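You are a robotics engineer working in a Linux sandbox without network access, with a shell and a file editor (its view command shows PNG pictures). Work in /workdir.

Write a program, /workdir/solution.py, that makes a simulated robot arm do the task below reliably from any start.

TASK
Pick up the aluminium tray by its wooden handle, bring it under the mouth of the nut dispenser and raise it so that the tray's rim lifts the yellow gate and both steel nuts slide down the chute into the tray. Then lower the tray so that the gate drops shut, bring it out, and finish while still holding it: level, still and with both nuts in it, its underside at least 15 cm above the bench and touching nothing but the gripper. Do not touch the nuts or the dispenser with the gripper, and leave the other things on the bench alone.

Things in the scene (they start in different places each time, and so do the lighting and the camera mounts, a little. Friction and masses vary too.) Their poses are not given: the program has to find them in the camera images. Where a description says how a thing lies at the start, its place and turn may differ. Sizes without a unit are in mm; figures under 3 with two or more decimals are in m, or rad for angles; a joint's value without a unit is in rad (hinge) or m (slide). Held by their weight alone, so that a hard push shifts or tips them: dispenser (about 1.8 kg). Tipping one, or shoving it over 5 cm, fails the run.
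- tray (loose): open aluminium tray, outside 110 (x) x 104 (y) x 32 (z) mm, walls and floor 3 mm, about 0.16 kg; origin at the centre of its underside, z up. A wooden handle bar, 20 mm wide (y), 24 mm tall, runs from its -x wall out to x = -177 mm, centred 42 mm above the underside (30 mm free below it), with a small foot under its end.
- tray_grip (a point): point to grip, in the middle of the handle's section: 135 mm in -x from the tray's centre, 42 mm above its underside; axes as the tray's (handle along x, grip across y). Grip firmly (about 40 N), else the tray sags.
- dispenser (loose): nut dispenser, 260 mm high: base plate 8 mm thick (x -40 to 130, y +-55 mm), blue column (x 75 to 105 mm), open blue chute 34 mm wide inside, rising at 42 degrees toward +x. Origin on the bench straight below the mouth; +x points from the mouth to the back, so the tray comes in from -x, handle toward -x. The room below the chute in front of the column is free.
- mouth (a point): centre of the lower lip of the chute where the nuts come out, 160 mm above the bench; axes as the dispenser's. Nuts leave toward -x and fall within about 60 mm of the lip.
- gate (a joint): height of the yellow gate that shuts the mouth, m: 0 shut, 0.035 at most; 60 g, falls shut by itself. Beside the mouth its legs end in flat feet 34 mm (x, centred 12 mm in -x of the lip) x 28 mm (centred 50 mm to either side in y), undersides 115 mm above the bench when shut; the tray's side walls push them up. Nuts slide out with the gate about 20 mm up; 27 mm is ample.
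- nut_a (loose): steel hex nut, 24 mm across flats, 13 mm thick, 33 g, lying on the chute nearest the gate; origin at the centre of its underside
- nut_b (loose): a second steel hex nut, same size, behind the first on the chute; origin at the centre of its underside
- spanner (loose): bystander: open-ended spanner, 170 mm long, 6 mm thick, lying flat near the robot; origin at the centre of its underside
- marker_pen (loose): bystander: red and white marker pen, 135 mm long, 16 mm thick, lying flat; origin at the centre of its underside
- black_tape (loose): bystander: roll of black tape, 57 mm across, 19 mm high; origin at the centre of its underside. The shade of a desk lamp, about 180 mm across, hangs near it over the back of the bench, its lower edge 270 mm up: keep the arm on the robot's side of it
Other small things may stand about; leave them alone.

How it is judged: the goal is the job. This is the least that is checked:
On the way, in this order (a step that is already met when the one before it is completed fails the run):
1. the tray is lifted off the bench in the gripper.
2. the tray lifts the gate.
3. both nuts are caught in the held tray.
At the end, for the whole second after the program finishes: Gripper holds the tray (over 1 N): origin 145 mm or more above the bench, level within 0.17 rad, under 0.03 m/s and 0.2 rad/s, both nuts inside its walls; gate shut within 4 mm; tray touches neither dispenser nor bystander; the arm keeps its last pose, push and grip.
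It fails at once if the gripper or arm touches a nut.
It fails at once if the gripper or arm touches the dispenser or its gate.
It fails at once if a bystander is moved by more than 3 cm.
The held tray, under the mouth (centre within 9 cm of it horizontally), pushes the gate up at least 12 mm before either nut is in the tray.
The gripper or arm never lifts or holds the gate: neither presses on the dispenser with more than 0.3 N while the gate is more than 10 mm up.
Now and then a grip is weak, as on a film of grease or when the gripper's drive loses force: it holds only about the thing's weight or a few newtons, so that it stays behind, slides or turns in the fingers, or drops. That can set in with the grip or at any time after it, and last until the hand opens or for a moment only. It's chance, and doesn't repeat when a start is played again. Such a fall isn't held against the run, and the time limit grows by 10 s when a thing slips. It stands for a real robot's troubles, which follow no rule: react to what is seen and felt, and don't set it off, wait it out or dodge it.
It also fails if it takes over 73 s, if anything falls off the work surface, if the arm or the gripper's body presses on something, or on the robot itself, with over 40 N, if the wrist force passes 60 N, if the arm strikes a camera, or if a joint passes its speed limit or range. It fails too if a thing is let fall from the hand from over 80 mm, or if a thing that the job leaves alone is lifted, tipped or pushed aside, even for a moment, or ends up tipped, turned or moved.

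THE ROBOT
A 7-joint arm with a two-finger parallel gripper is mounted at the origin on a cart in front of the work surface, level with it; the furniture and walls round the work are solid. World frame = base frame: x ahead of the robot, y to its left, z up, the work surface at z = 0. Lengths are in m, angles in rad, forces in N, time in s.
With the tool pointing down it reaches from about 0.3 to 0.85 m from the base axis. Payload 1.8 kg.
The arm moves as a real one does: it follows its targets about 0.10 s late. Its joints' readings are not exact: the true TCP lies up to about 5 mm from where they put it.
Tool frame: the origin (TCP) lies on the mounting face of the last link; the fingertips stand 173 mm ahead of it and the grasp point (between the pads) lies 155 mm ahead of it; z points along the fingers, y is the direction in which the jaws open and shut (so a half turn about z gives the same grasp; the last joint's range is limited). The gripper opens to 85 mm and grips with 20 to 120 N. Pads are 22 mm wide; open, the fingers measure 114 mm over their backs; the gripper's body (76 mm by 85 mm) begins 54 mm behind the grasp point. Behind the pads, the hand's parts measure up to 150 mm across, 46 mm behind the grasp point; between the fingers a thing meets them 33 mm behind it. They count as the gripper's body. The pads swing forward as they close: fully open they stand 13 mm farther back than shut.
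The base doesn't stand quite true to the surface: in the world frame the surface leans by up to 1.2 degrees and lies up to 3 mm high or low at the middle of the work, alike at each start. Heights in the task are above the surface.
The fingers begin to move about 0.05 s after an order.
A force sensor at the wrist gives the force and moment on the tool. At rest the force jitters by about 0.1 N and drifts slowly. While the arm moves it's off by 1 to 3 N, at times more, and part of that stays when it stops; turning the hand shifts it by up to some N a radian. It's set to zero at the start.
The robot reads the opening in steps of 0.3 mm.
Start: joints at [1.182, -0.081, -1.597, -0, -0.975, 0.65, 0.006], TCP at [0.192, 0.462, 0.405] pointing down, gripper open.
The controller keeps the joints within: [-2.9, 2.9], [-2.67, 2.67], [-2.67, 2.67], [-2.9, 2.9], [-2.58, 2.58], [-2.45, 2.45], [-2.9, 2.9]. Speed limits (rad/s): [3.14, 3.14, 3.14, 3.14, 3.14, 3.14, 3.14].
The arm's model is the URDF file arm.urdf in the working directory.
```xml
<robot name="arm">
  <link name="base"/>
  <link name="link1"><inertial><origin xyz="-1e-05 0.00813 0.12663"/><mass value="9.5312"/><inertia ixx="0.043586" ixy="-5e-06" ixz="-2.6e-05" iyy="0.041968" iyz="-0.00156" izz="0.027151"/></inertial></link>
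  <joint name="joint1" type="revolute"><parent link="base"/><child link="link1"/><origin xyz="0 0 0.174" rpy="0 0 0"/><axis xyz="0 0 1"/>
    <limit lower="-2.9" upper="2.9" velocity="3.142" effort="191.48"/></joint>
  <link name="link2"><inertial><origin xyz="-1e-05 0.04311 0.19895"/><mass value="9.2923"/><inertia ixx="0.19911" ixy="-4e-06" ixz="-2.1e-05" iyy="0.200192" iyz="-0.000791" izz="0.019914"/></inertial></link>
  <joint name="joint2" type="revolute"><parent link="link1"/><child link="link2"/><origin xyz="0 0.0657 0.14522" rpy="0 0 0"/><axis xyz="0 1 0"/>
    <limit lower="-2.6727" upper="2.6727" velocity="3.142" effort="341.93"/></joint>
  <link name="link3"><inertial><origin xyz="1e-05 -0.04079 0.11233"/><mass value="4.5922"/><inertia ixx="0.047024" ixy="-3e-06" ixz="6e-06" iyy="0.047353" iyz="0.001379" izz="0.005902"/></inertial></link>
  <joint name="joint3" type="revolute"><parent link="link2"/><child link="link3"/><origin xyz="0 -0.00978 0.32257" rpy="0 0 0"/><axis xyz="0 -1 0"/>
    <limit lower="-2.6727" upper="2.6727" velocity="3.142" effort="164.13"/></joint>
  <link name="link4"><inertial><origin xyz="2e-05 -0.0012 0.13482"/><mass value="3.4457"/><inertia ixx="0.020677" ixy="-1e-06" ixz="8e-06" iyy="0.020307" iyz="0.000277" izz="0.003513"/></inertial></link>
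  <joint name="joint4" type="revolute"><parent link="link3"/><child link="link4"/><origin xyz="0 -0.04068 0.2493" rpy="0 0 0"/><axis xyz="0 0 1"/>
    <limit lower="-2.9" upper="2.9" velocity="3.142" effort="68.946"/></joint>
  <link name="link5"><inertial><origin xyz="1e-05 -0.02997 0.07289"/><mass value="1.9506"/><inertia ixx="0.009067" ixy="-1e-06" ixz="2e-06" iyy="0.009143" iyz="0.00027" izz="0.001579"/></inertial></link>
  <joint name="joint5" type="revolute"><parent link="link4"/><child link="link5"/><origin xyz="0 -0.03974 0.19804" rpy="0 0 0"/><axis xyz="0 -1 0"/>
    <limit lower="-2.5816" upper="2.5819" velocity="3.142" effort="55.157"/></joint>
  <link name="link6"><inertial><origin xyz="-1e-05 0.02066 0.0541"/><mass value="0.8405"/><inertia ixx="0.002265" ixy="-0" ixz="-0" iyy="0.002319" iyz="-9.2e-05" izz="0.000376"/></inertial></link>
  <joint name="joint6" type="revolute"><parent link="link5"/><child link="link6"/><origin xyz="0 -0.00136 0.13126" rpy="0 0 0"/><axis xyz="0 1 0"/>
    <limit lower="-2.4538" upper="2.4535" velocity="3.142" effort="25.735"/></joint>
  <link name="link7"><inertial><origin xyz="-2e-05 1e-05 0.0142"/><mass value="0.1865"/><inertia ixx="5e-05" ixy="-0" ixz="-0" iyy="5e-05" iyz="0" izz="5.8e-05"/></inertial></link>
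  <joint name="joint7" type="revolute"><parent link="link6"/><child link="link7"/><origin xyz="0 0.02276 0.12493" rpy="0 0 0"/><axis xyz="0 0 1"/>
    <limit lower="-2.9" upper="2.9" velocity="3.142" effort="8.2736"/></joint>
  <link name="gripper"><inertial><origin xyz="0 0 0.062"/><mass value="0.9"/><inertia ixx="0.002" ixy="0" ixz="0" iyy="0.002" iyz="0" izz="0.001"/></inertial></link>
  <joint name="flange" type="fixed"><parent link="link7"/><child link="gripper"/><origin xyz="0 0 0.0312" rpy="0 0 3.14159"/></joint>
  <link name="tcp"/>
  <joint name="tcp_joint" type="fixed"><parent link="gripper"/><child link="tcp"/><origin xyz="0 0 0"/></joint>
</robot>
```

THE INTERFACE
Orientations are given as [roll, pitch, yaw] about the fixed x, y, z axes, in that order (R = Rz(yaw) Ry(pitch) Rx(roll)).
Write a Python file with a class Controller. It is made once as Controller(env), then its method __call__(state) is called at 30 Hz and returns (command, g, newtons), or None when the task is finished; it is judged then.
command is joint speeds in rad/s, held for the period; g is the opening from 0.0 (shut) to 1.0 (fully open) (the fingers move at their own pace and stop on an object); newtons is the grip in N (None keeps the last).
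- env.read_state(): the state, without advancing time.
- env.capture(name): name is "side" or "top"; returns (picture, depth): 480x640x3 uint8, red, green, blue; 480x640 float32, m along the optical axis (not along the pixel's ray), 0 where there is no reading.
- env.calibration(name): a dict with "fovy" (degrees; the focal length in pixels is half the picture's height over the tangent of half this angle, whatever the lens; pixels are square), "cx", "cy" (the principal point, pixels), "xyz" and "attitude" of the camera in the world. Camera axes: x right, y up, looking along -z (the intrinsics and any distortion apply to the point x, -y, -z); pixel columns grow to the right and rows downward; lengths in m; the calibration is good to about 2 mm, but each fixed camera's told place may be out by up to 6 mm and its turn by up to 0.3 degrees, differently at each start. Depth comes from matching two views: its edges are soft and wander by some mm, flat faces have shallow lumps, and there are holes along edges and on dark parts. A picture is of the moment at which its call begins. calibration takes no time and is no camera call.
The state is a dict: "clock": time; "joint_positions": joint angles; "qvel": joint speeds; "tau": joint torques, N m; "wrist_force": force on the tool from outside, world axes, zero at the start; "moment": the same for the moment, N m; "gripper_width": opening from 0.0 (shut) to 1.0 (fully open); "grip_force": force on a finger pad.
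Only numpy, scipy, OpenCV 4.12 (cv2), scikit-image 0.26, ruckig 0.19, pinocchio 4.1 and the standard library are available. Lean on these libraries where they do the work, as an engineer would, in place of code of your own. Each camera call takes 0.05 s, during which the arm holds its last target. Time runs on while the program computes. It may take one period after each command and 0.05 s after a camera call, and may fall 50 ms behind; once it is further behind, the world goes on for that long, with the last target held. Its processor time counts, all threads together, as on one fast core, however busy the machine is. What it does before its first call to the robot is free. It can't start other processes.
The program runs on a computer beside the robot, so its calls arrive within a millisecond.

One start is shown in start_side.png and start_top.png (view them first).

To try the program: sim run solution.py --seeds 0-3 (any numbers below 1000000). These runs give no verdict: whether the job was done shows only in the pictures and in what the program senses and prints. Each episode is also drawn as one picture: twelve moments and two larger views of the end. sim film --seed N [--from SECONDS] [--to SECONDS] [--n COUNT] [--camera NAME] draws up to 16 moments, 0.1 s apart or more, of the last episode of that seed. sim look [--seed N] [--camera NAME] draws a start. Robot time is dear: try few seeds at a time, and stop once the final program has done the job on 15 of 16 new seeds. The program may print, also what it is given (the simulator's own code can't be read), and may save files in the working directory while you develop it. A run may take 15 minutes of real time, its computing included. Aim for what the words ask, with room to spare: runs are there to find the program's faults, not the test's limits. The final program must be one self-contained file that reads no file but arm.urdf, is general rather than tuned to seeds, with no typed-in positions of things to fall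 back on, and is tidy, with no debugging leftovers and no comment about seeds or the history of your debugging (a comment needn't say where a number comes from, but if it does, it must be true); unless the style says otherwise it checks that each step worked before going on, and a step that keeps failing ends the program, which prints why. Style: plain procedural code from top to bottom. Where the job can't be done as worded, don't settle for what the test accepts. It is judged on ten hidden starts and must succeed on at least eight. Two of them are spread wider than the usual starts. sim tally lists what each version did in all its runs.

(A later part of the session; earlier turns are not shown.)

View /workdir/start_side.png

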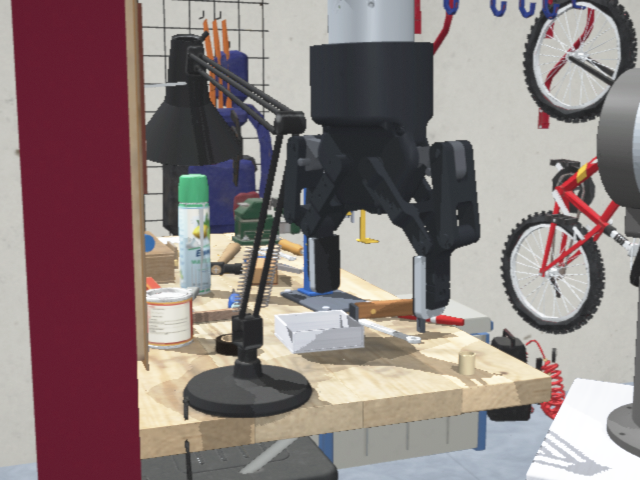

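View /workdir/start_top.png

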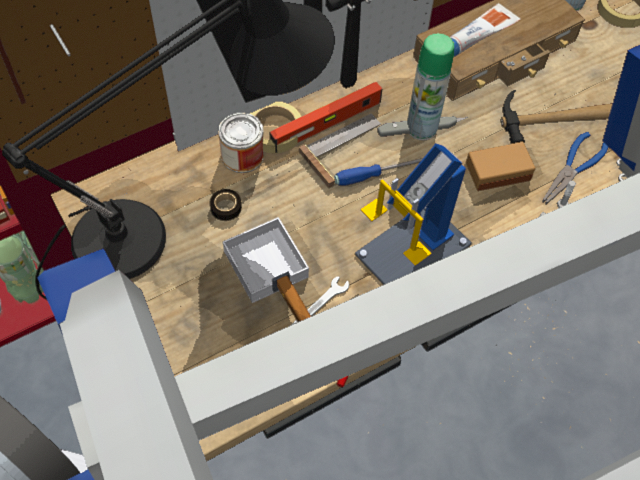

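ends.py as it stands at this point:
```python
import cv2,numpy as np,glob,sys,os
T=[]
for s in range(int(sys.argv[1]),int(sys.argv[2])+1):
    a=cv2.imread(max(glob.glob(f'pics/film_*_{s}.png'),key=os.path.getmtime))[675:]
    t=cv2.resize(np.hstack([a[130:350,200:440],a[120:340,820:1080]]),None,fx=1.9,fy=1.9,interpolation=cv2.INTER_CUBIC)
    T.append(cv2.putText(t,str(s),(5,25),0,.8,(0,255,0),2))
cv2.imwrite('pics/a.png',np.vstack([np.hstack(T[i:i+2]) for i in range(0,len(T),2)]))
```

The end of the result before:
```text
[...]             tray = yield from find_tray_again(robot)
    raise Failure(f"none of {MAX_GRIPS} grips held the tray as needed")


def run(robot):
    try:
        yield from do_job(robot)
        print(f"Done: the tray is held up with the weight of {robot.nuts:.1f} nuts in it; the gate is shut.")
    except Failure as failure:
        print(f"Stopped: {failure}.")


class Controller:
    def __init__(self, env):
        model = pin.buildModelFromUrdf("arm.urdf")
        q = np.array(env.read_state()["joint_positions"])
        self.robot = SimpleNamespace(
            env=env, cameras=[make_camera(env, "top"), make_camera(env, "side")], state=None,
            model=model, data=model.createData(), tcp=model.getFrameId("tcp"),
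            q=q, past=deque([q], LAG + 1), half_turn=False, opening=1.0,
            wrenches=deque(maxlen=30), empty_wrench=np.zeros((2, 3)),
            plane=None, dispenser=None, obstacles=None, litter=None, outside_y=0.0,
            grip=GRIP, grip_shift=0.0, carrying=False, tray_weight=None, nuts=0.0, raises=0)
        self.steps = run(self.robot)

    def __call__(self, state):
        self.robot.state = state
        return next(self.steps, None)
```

```bash
cd /workdir && sim run solution.py --seeds 304-307 2>&1 | tail -60 && python ends.py 300 307
```

View /workdir/pics/film_57_300.png

```text
seed 304: ran (31.41 s, 0.84 s of it while the program computed)
  peaks (forces smoothed over 0.04 s; joint_speed as a share of its limit): {'wrist_N': 4.1, 'joint_speed': 0.44}
  printed:
    Grip 1 failed at 11.2 s: the hand no longer bears the tray's weight.
    Done: the tray is held up with the weight of 1.8 nuts in it; the gate is shut.
seed 305: ran (23.85 s, 0.78 s of it while the program computed)
  peaks (forces smoothed over 0.04 s; joint_speed as a share of its limit): {'wrist_N': 3.99, 'joint_speed': 0.43}
  printed:
    Done: the tray is held up with the weight of 1.7 nuts in it; the gate is shut.
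seed 306: ran (25.39 s, 1.59 s of it while the program computed)
  peaks (forces smoothed over 0.04 s; joint_speed as a share of its limit): {'wrist_N': 3.87, 'joint_speed': 0.43}
  printed:
    Done: the tray is held up with the weight of 2.1 nuts in it; the gate is shut.
seed 307: ran (24.5 s, 0.8 s of it while the program computed)
  peaks (forces smoothed over 0.04 s; joint_speed as a share of its limit): {'wrist_N': 3.81, 'joint_speed': 0.44}
  printed:
    Done: the tray is held up with the weight of 2.1 nuts in it; the gate is shut.
seed 304 drawn, picture: /workdir/pics/film_61_304.png
seed 305 drawn, picture: /workdir/pics/film_61_305.png
seed 306 drawn, picture: /workdir/pics/film_61_306.png
seed 307 drawn, picture: /workdir/pics/film_61_307.png
4 run
```

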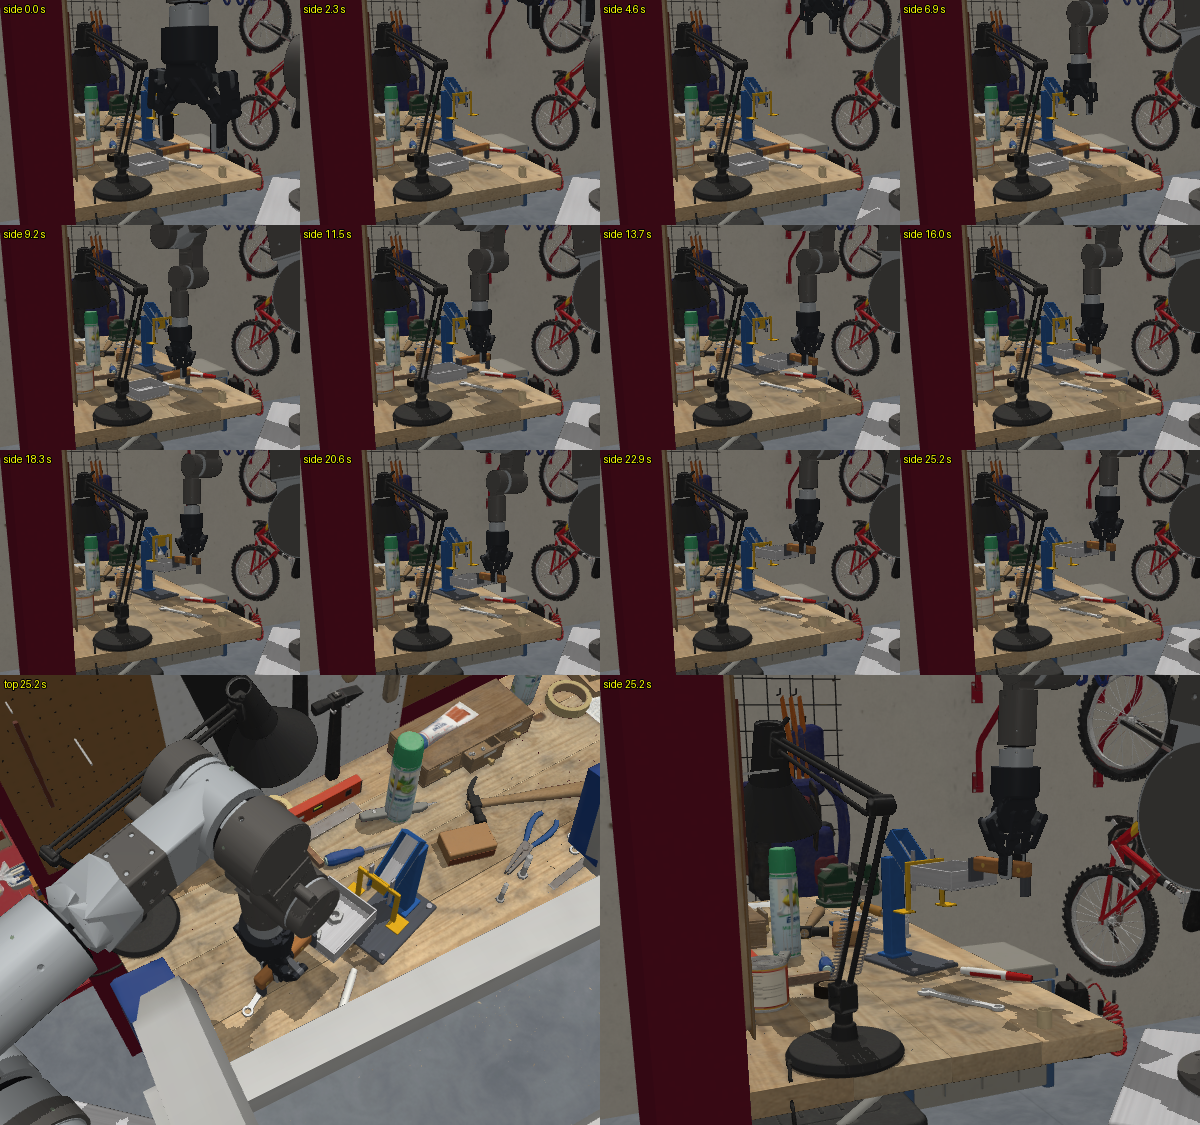

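View /workdir/pics/a.png

View /workdir/pics/film_61_304.png

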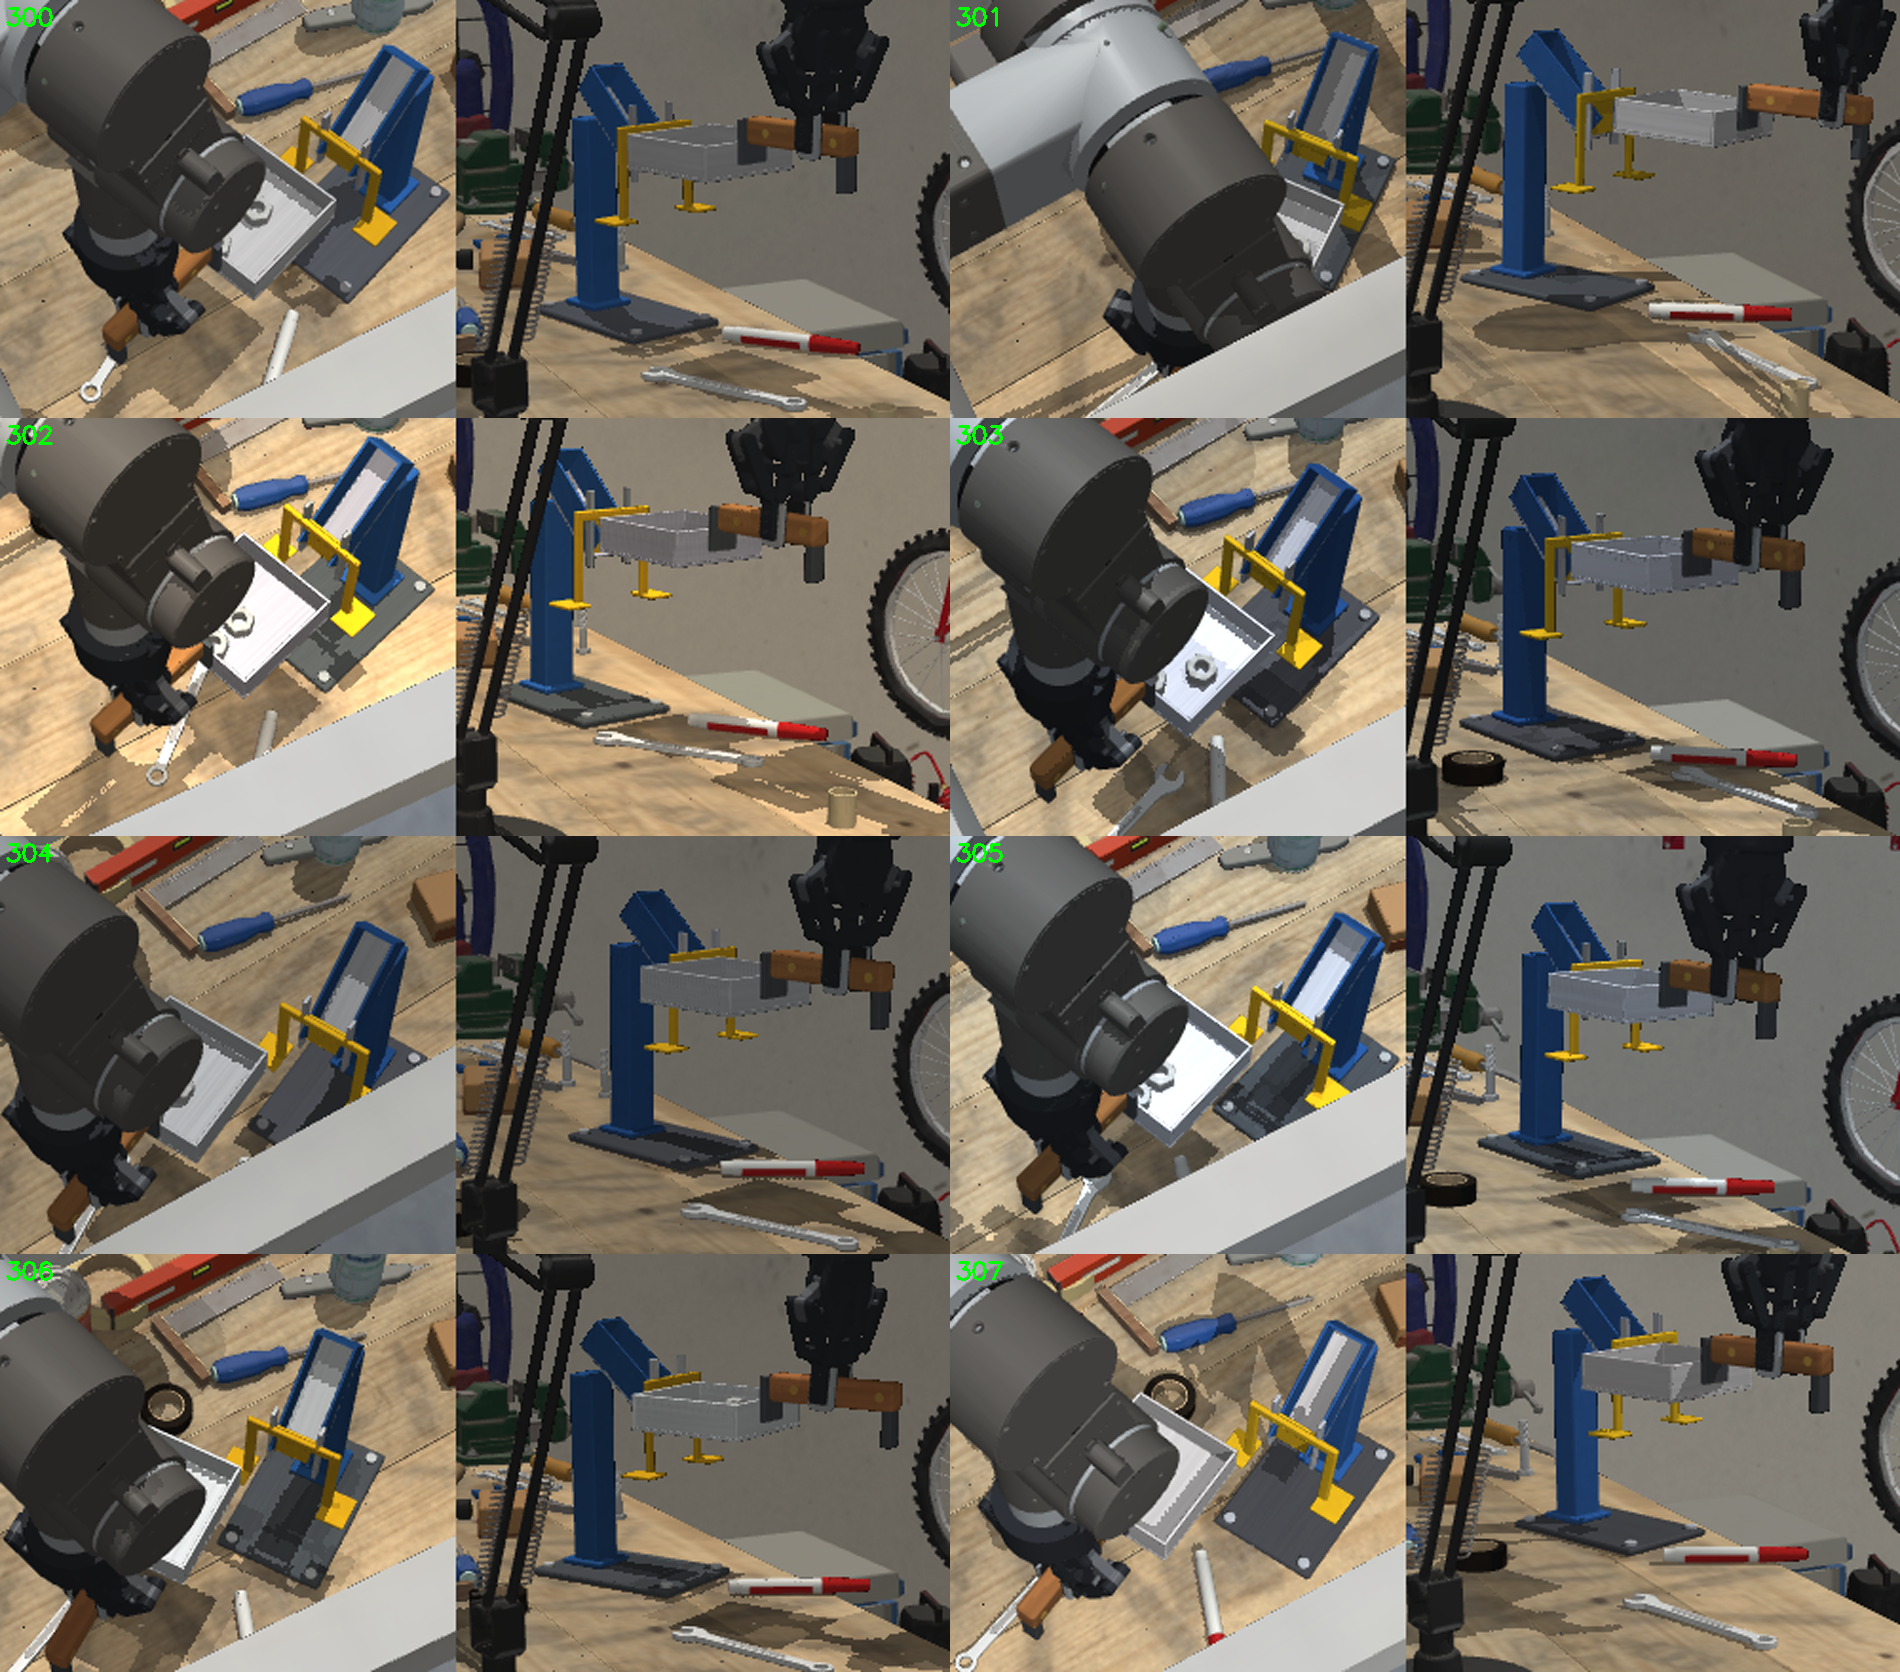

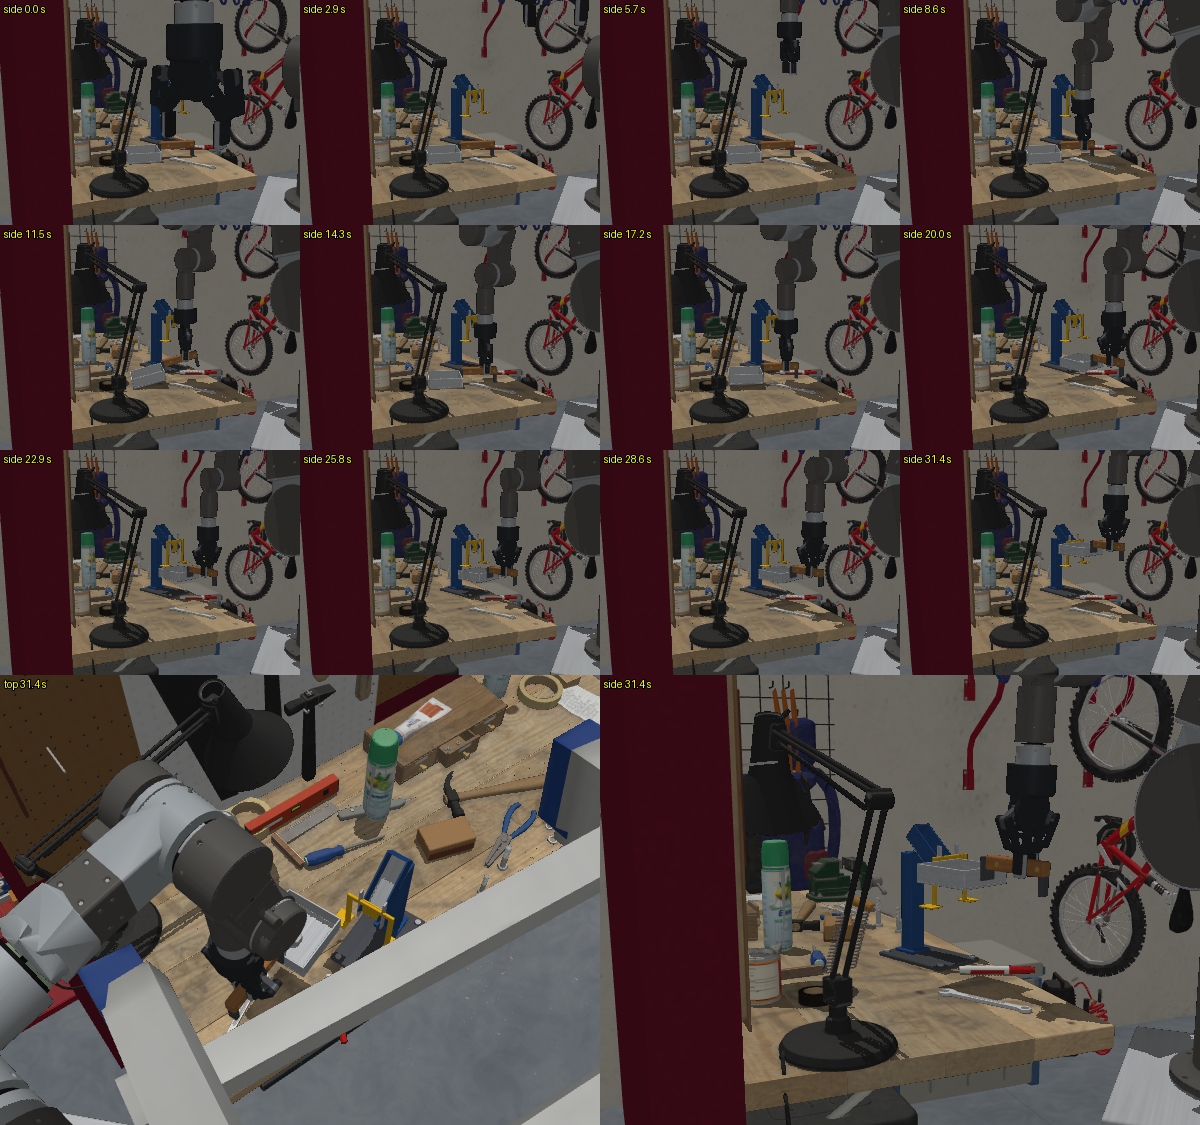

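```bash
cd /workdir && sim film --seed 306 --from 17 --to 25.3 --n 4 --camera side; python -c "
import cv2
a=cv2.imread('pics/film_61_306.png')[675:]
cv2.imwrite('pics/b.png',cv2.resize(a[170:240,900:1020],None,fx=9,fy=9,interpolation=cv2.INTER_CUBIC))"
```

View /workdir/pics/b.png

```bash
cd /workdir && sim run solution.py --seeds 308-311 2>&1 | tail -60
```

```text
picture: /workdir/pics/part_15_306.png
```

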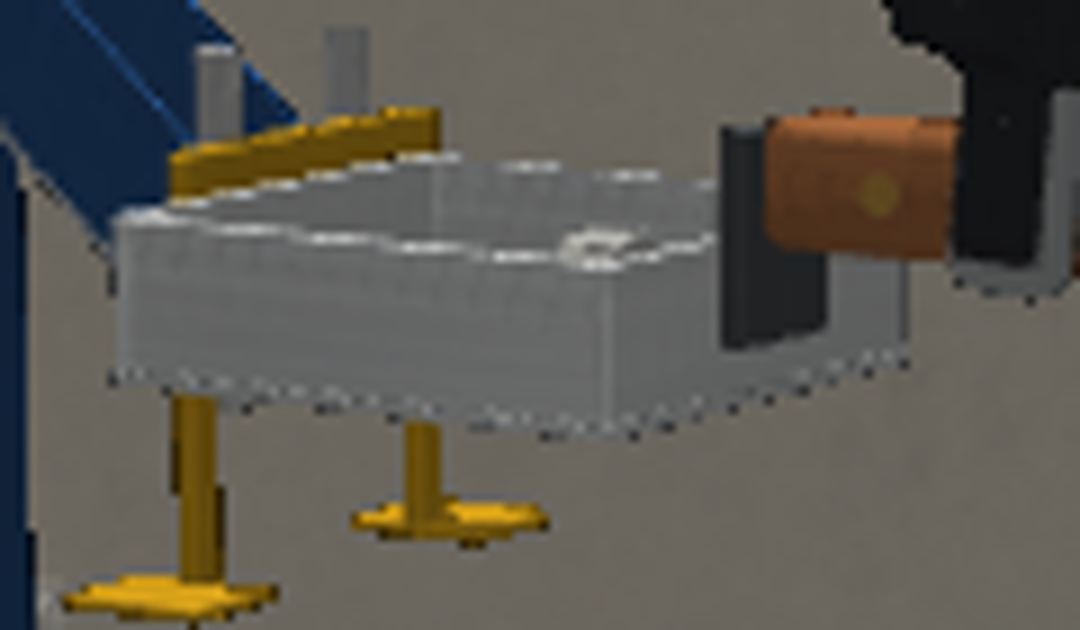

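```text
seed 308: ran (25.35 s, 1.08 s of it while the program computed)
  peaks (forces smoothed over 0.04 s; joint_speed as a share of its limit): {'wrist_N': 3.92, 'joint_speed': 0.44}
  printed:
    Done: the tray is held up with the weight of 1.9 nuts in it; the gate is shut.
seed 309: ran (31.82 s, 1.16 s of it while the program computed)
  peaks (forces smoothed over 0.04 s; joint_speed as a share of its limit): {'wrist_N': 3.56, 'joint_speed': 0.44}
  printed:
    Grip 1 failed at 9.2 s: the grip is weak.
    Grip 2 failed at 12.4 s: the grip is weak.
    Done: the tray is held up with the weight of 1.9 nuts in it; the gate is shut.
seed 310: ran (24.07 s, 1.18 s of it while the program computed)
  peaks (forces smoothed over 0.04 s; joint_speed as a share of its limit): {'wrist_N': 4.25, 'joint_speed': 0.43}
  printed:
    Done: the tray is held up with the weight of 1.8 nuts in it; the gate is shut.
seed 311: ran (24.42 s, 1.16 s of it while the program computed)
  peaks (forces smoothed over 0.04 s; joint_speed as a share of its limit): {'wrist_N': 4.26, 'joint_speed': 0.43}
  printed:
    Done: the tray is held up with the weight of 2.0 nuts in it; the gate is shut.
seed 308 drawn, picture: /workdir/pics/film_65_308.png
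seed 309 drawn, picture: /workdir/pics/film_65_309.png
seed 310 drawn, picture: /workdir/pics/film_65_310.png
seed 311 drawn, picture: /workdir/pics/film_65_311.png
4 run
```

```bash
cd /workdir && sim run solution.py --seeds 312-315 2>&1 | tail -60 && python ends.py 308 315; sim tally | tail -30
```

View /workdir/pics/a.png

```text
seed 312: ran (24.36 s, 1.02 s of it while the program computed)
  peaks (forces smoothed over 0.04 s; joint_speed as a share of its limit): {'wrist_N': 3.36, 'joint_speed': 0.44}
  printed:
    Done: the tray is held up with the weight of 2.0 nuts in it; the gate is shut.
seed 313: ran (24.47 s, 1.13 s of it while the program computed)
  peaks (forces smoothed over 0.04 s; joint_speed as a share of its limit): {'wrist_N': 4.01, 'joint_speed': 0.42}
  printed:
    Done: the tray is held up with the weight of 2.0 nuts in it; the gate is shut.
seed 314: ran (26.28 s, 1.08 s of it while the program computed)
  peaks (forces smoothed over 0.04 s; joint_speed as a share of its limit): {'wrist_N': 3.62, 'joint_speed': 0.44}
  printed:
    Done: the tray is held up with the weight of 2.0 nuts in it; the gate is shut.
seed 315: ran (25.24 s, 0.88 s of it while the program computed)
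  peaks (forces smoothed over 0.04 s; joint_speed as a share of its limit): {'wrist_N': 3.71, 'joint_speed': 0.44}
  printed:
    Done: the tray is held up with the weight of 1.8 nuts in it; the gate is shut.
seed 312 drawn, picture: /workdir/pics/film_69_312.png
seed 313 drawn, picture: /workdir/pics/film_69_313.png
seed 314 drawn, picture: /workdir/pics/film_69_314.png
seed 315 drawn, picture: /workdir/pics/film_69_315.png
4 run
versions 1-13: 22 runs
version 14, dev_c.py: 1 runs, on seeds 14; peak wrist force 5 N, highest fall 814 mm, largest shift of a thing to be left alone 40 mm
version 15, dev_c.py: 1 runs, on seeds 14; peak wrist force 5 N, highest fall 23 mm, largest shift of a thing to be left alone 0 mm
version 16, dev_b.py: 1 runs, on seeds 24; peak wrist force 7 N, highest fall 24 mm, largest shift of a thing to be left alone 0 mm
version 17, solution.py: 4 runs, on seeds 100-103; peak wrist force 4 N, highest fall 24 mm, largest shift of a thing to be left alone 0 mm
version 18, dev_a.py: 1 runs, on seeds 103; peak wrist force 1 N, highest fall 0 mm, largest shift of a thing to be left alone 0 mm
version 19, dev_a.py: 1 runs, on seeds 103; peak wrist force 6 N, highest fall 25 mm, largest shift of a thing to be left alone 0 mm
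version 20, solution.py: 16 runs, on seeds 200-215; peak wrist force 11 N, highest fall 24 mm, largest shift of a thing to be left alone 8 mm
version 21, dev_a.py: 1 runs, on seeds 208; peak wrist force 1 N, highest fall 0 mm, largest shift of a thing to be left alone 0 mm
version 22, dev.py: 1 runs, on seeds 215; peak wrist force 4 N, highest fall 21 mm, largest shift of a thing to be left alone 0 mm
version 23, dev_a.py: 1 runs, on seeds 208; peak wrist force 10 N, highest fall 33 mm, largest shift of a thing to be left alone 0 mm
version 24, dev_a.py: 1 runs, on seeds 208; peak wrist force 9 N, highest fall 21 mm, largest shift of a thing to be left alone 12 mm
version 25, solution.py as it stands: 18 runs, on seeds 207-208,300-315; peak wrist force 11 N, highest fall 24 mm, largest shift of a thing to be left alone 0 mm
```

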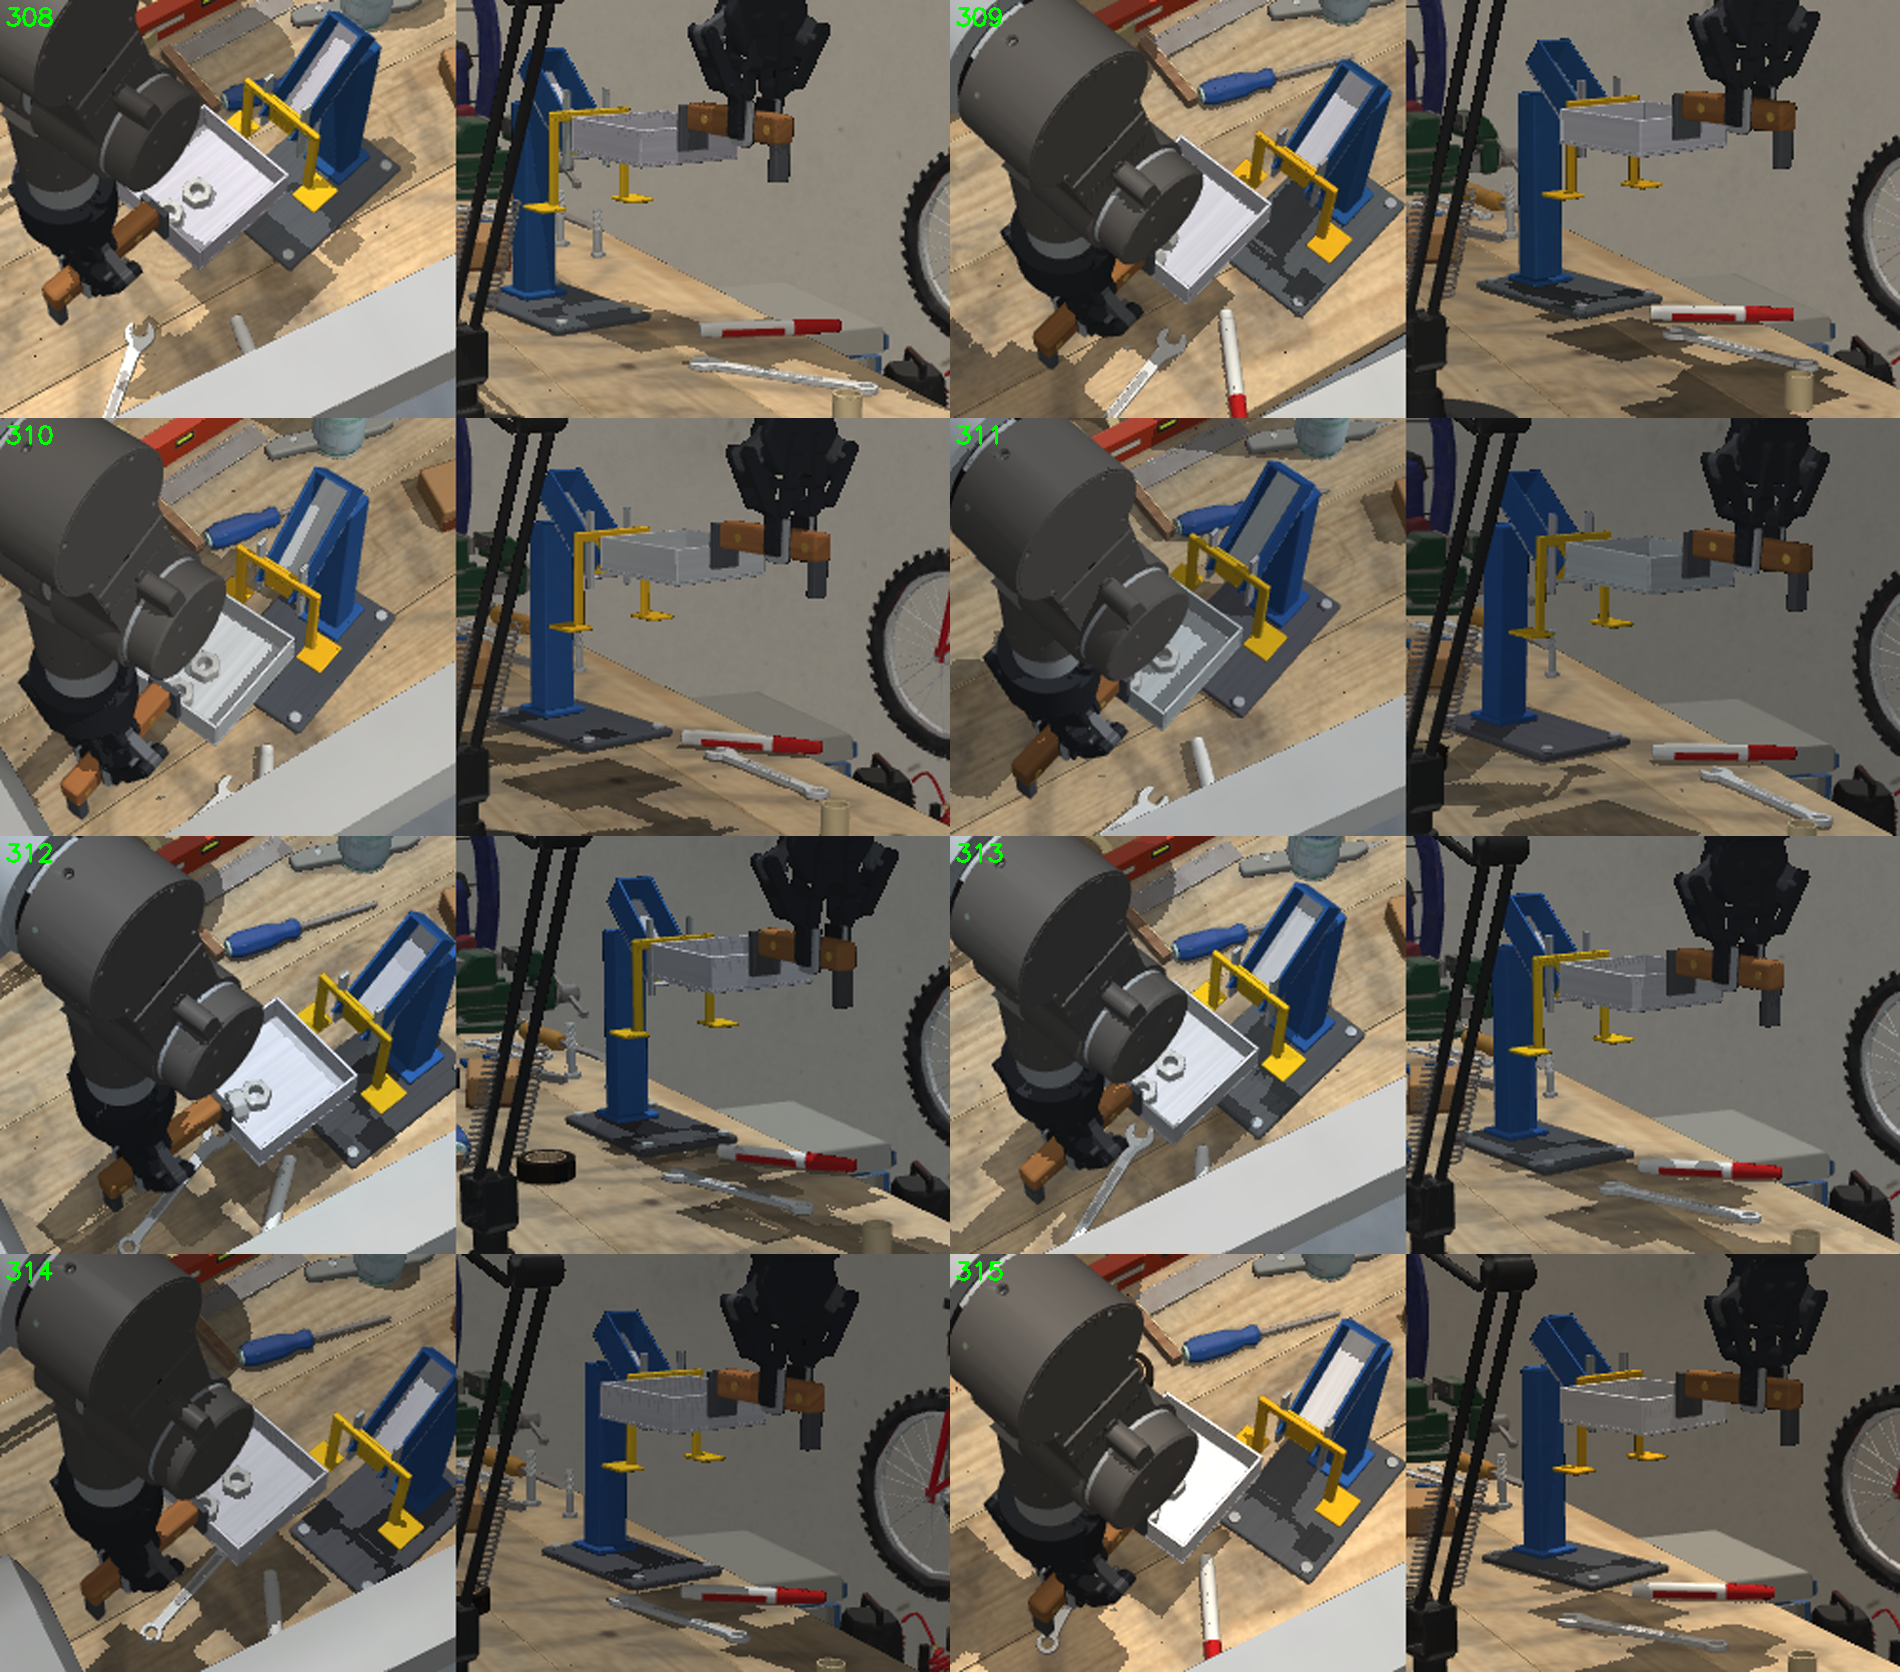

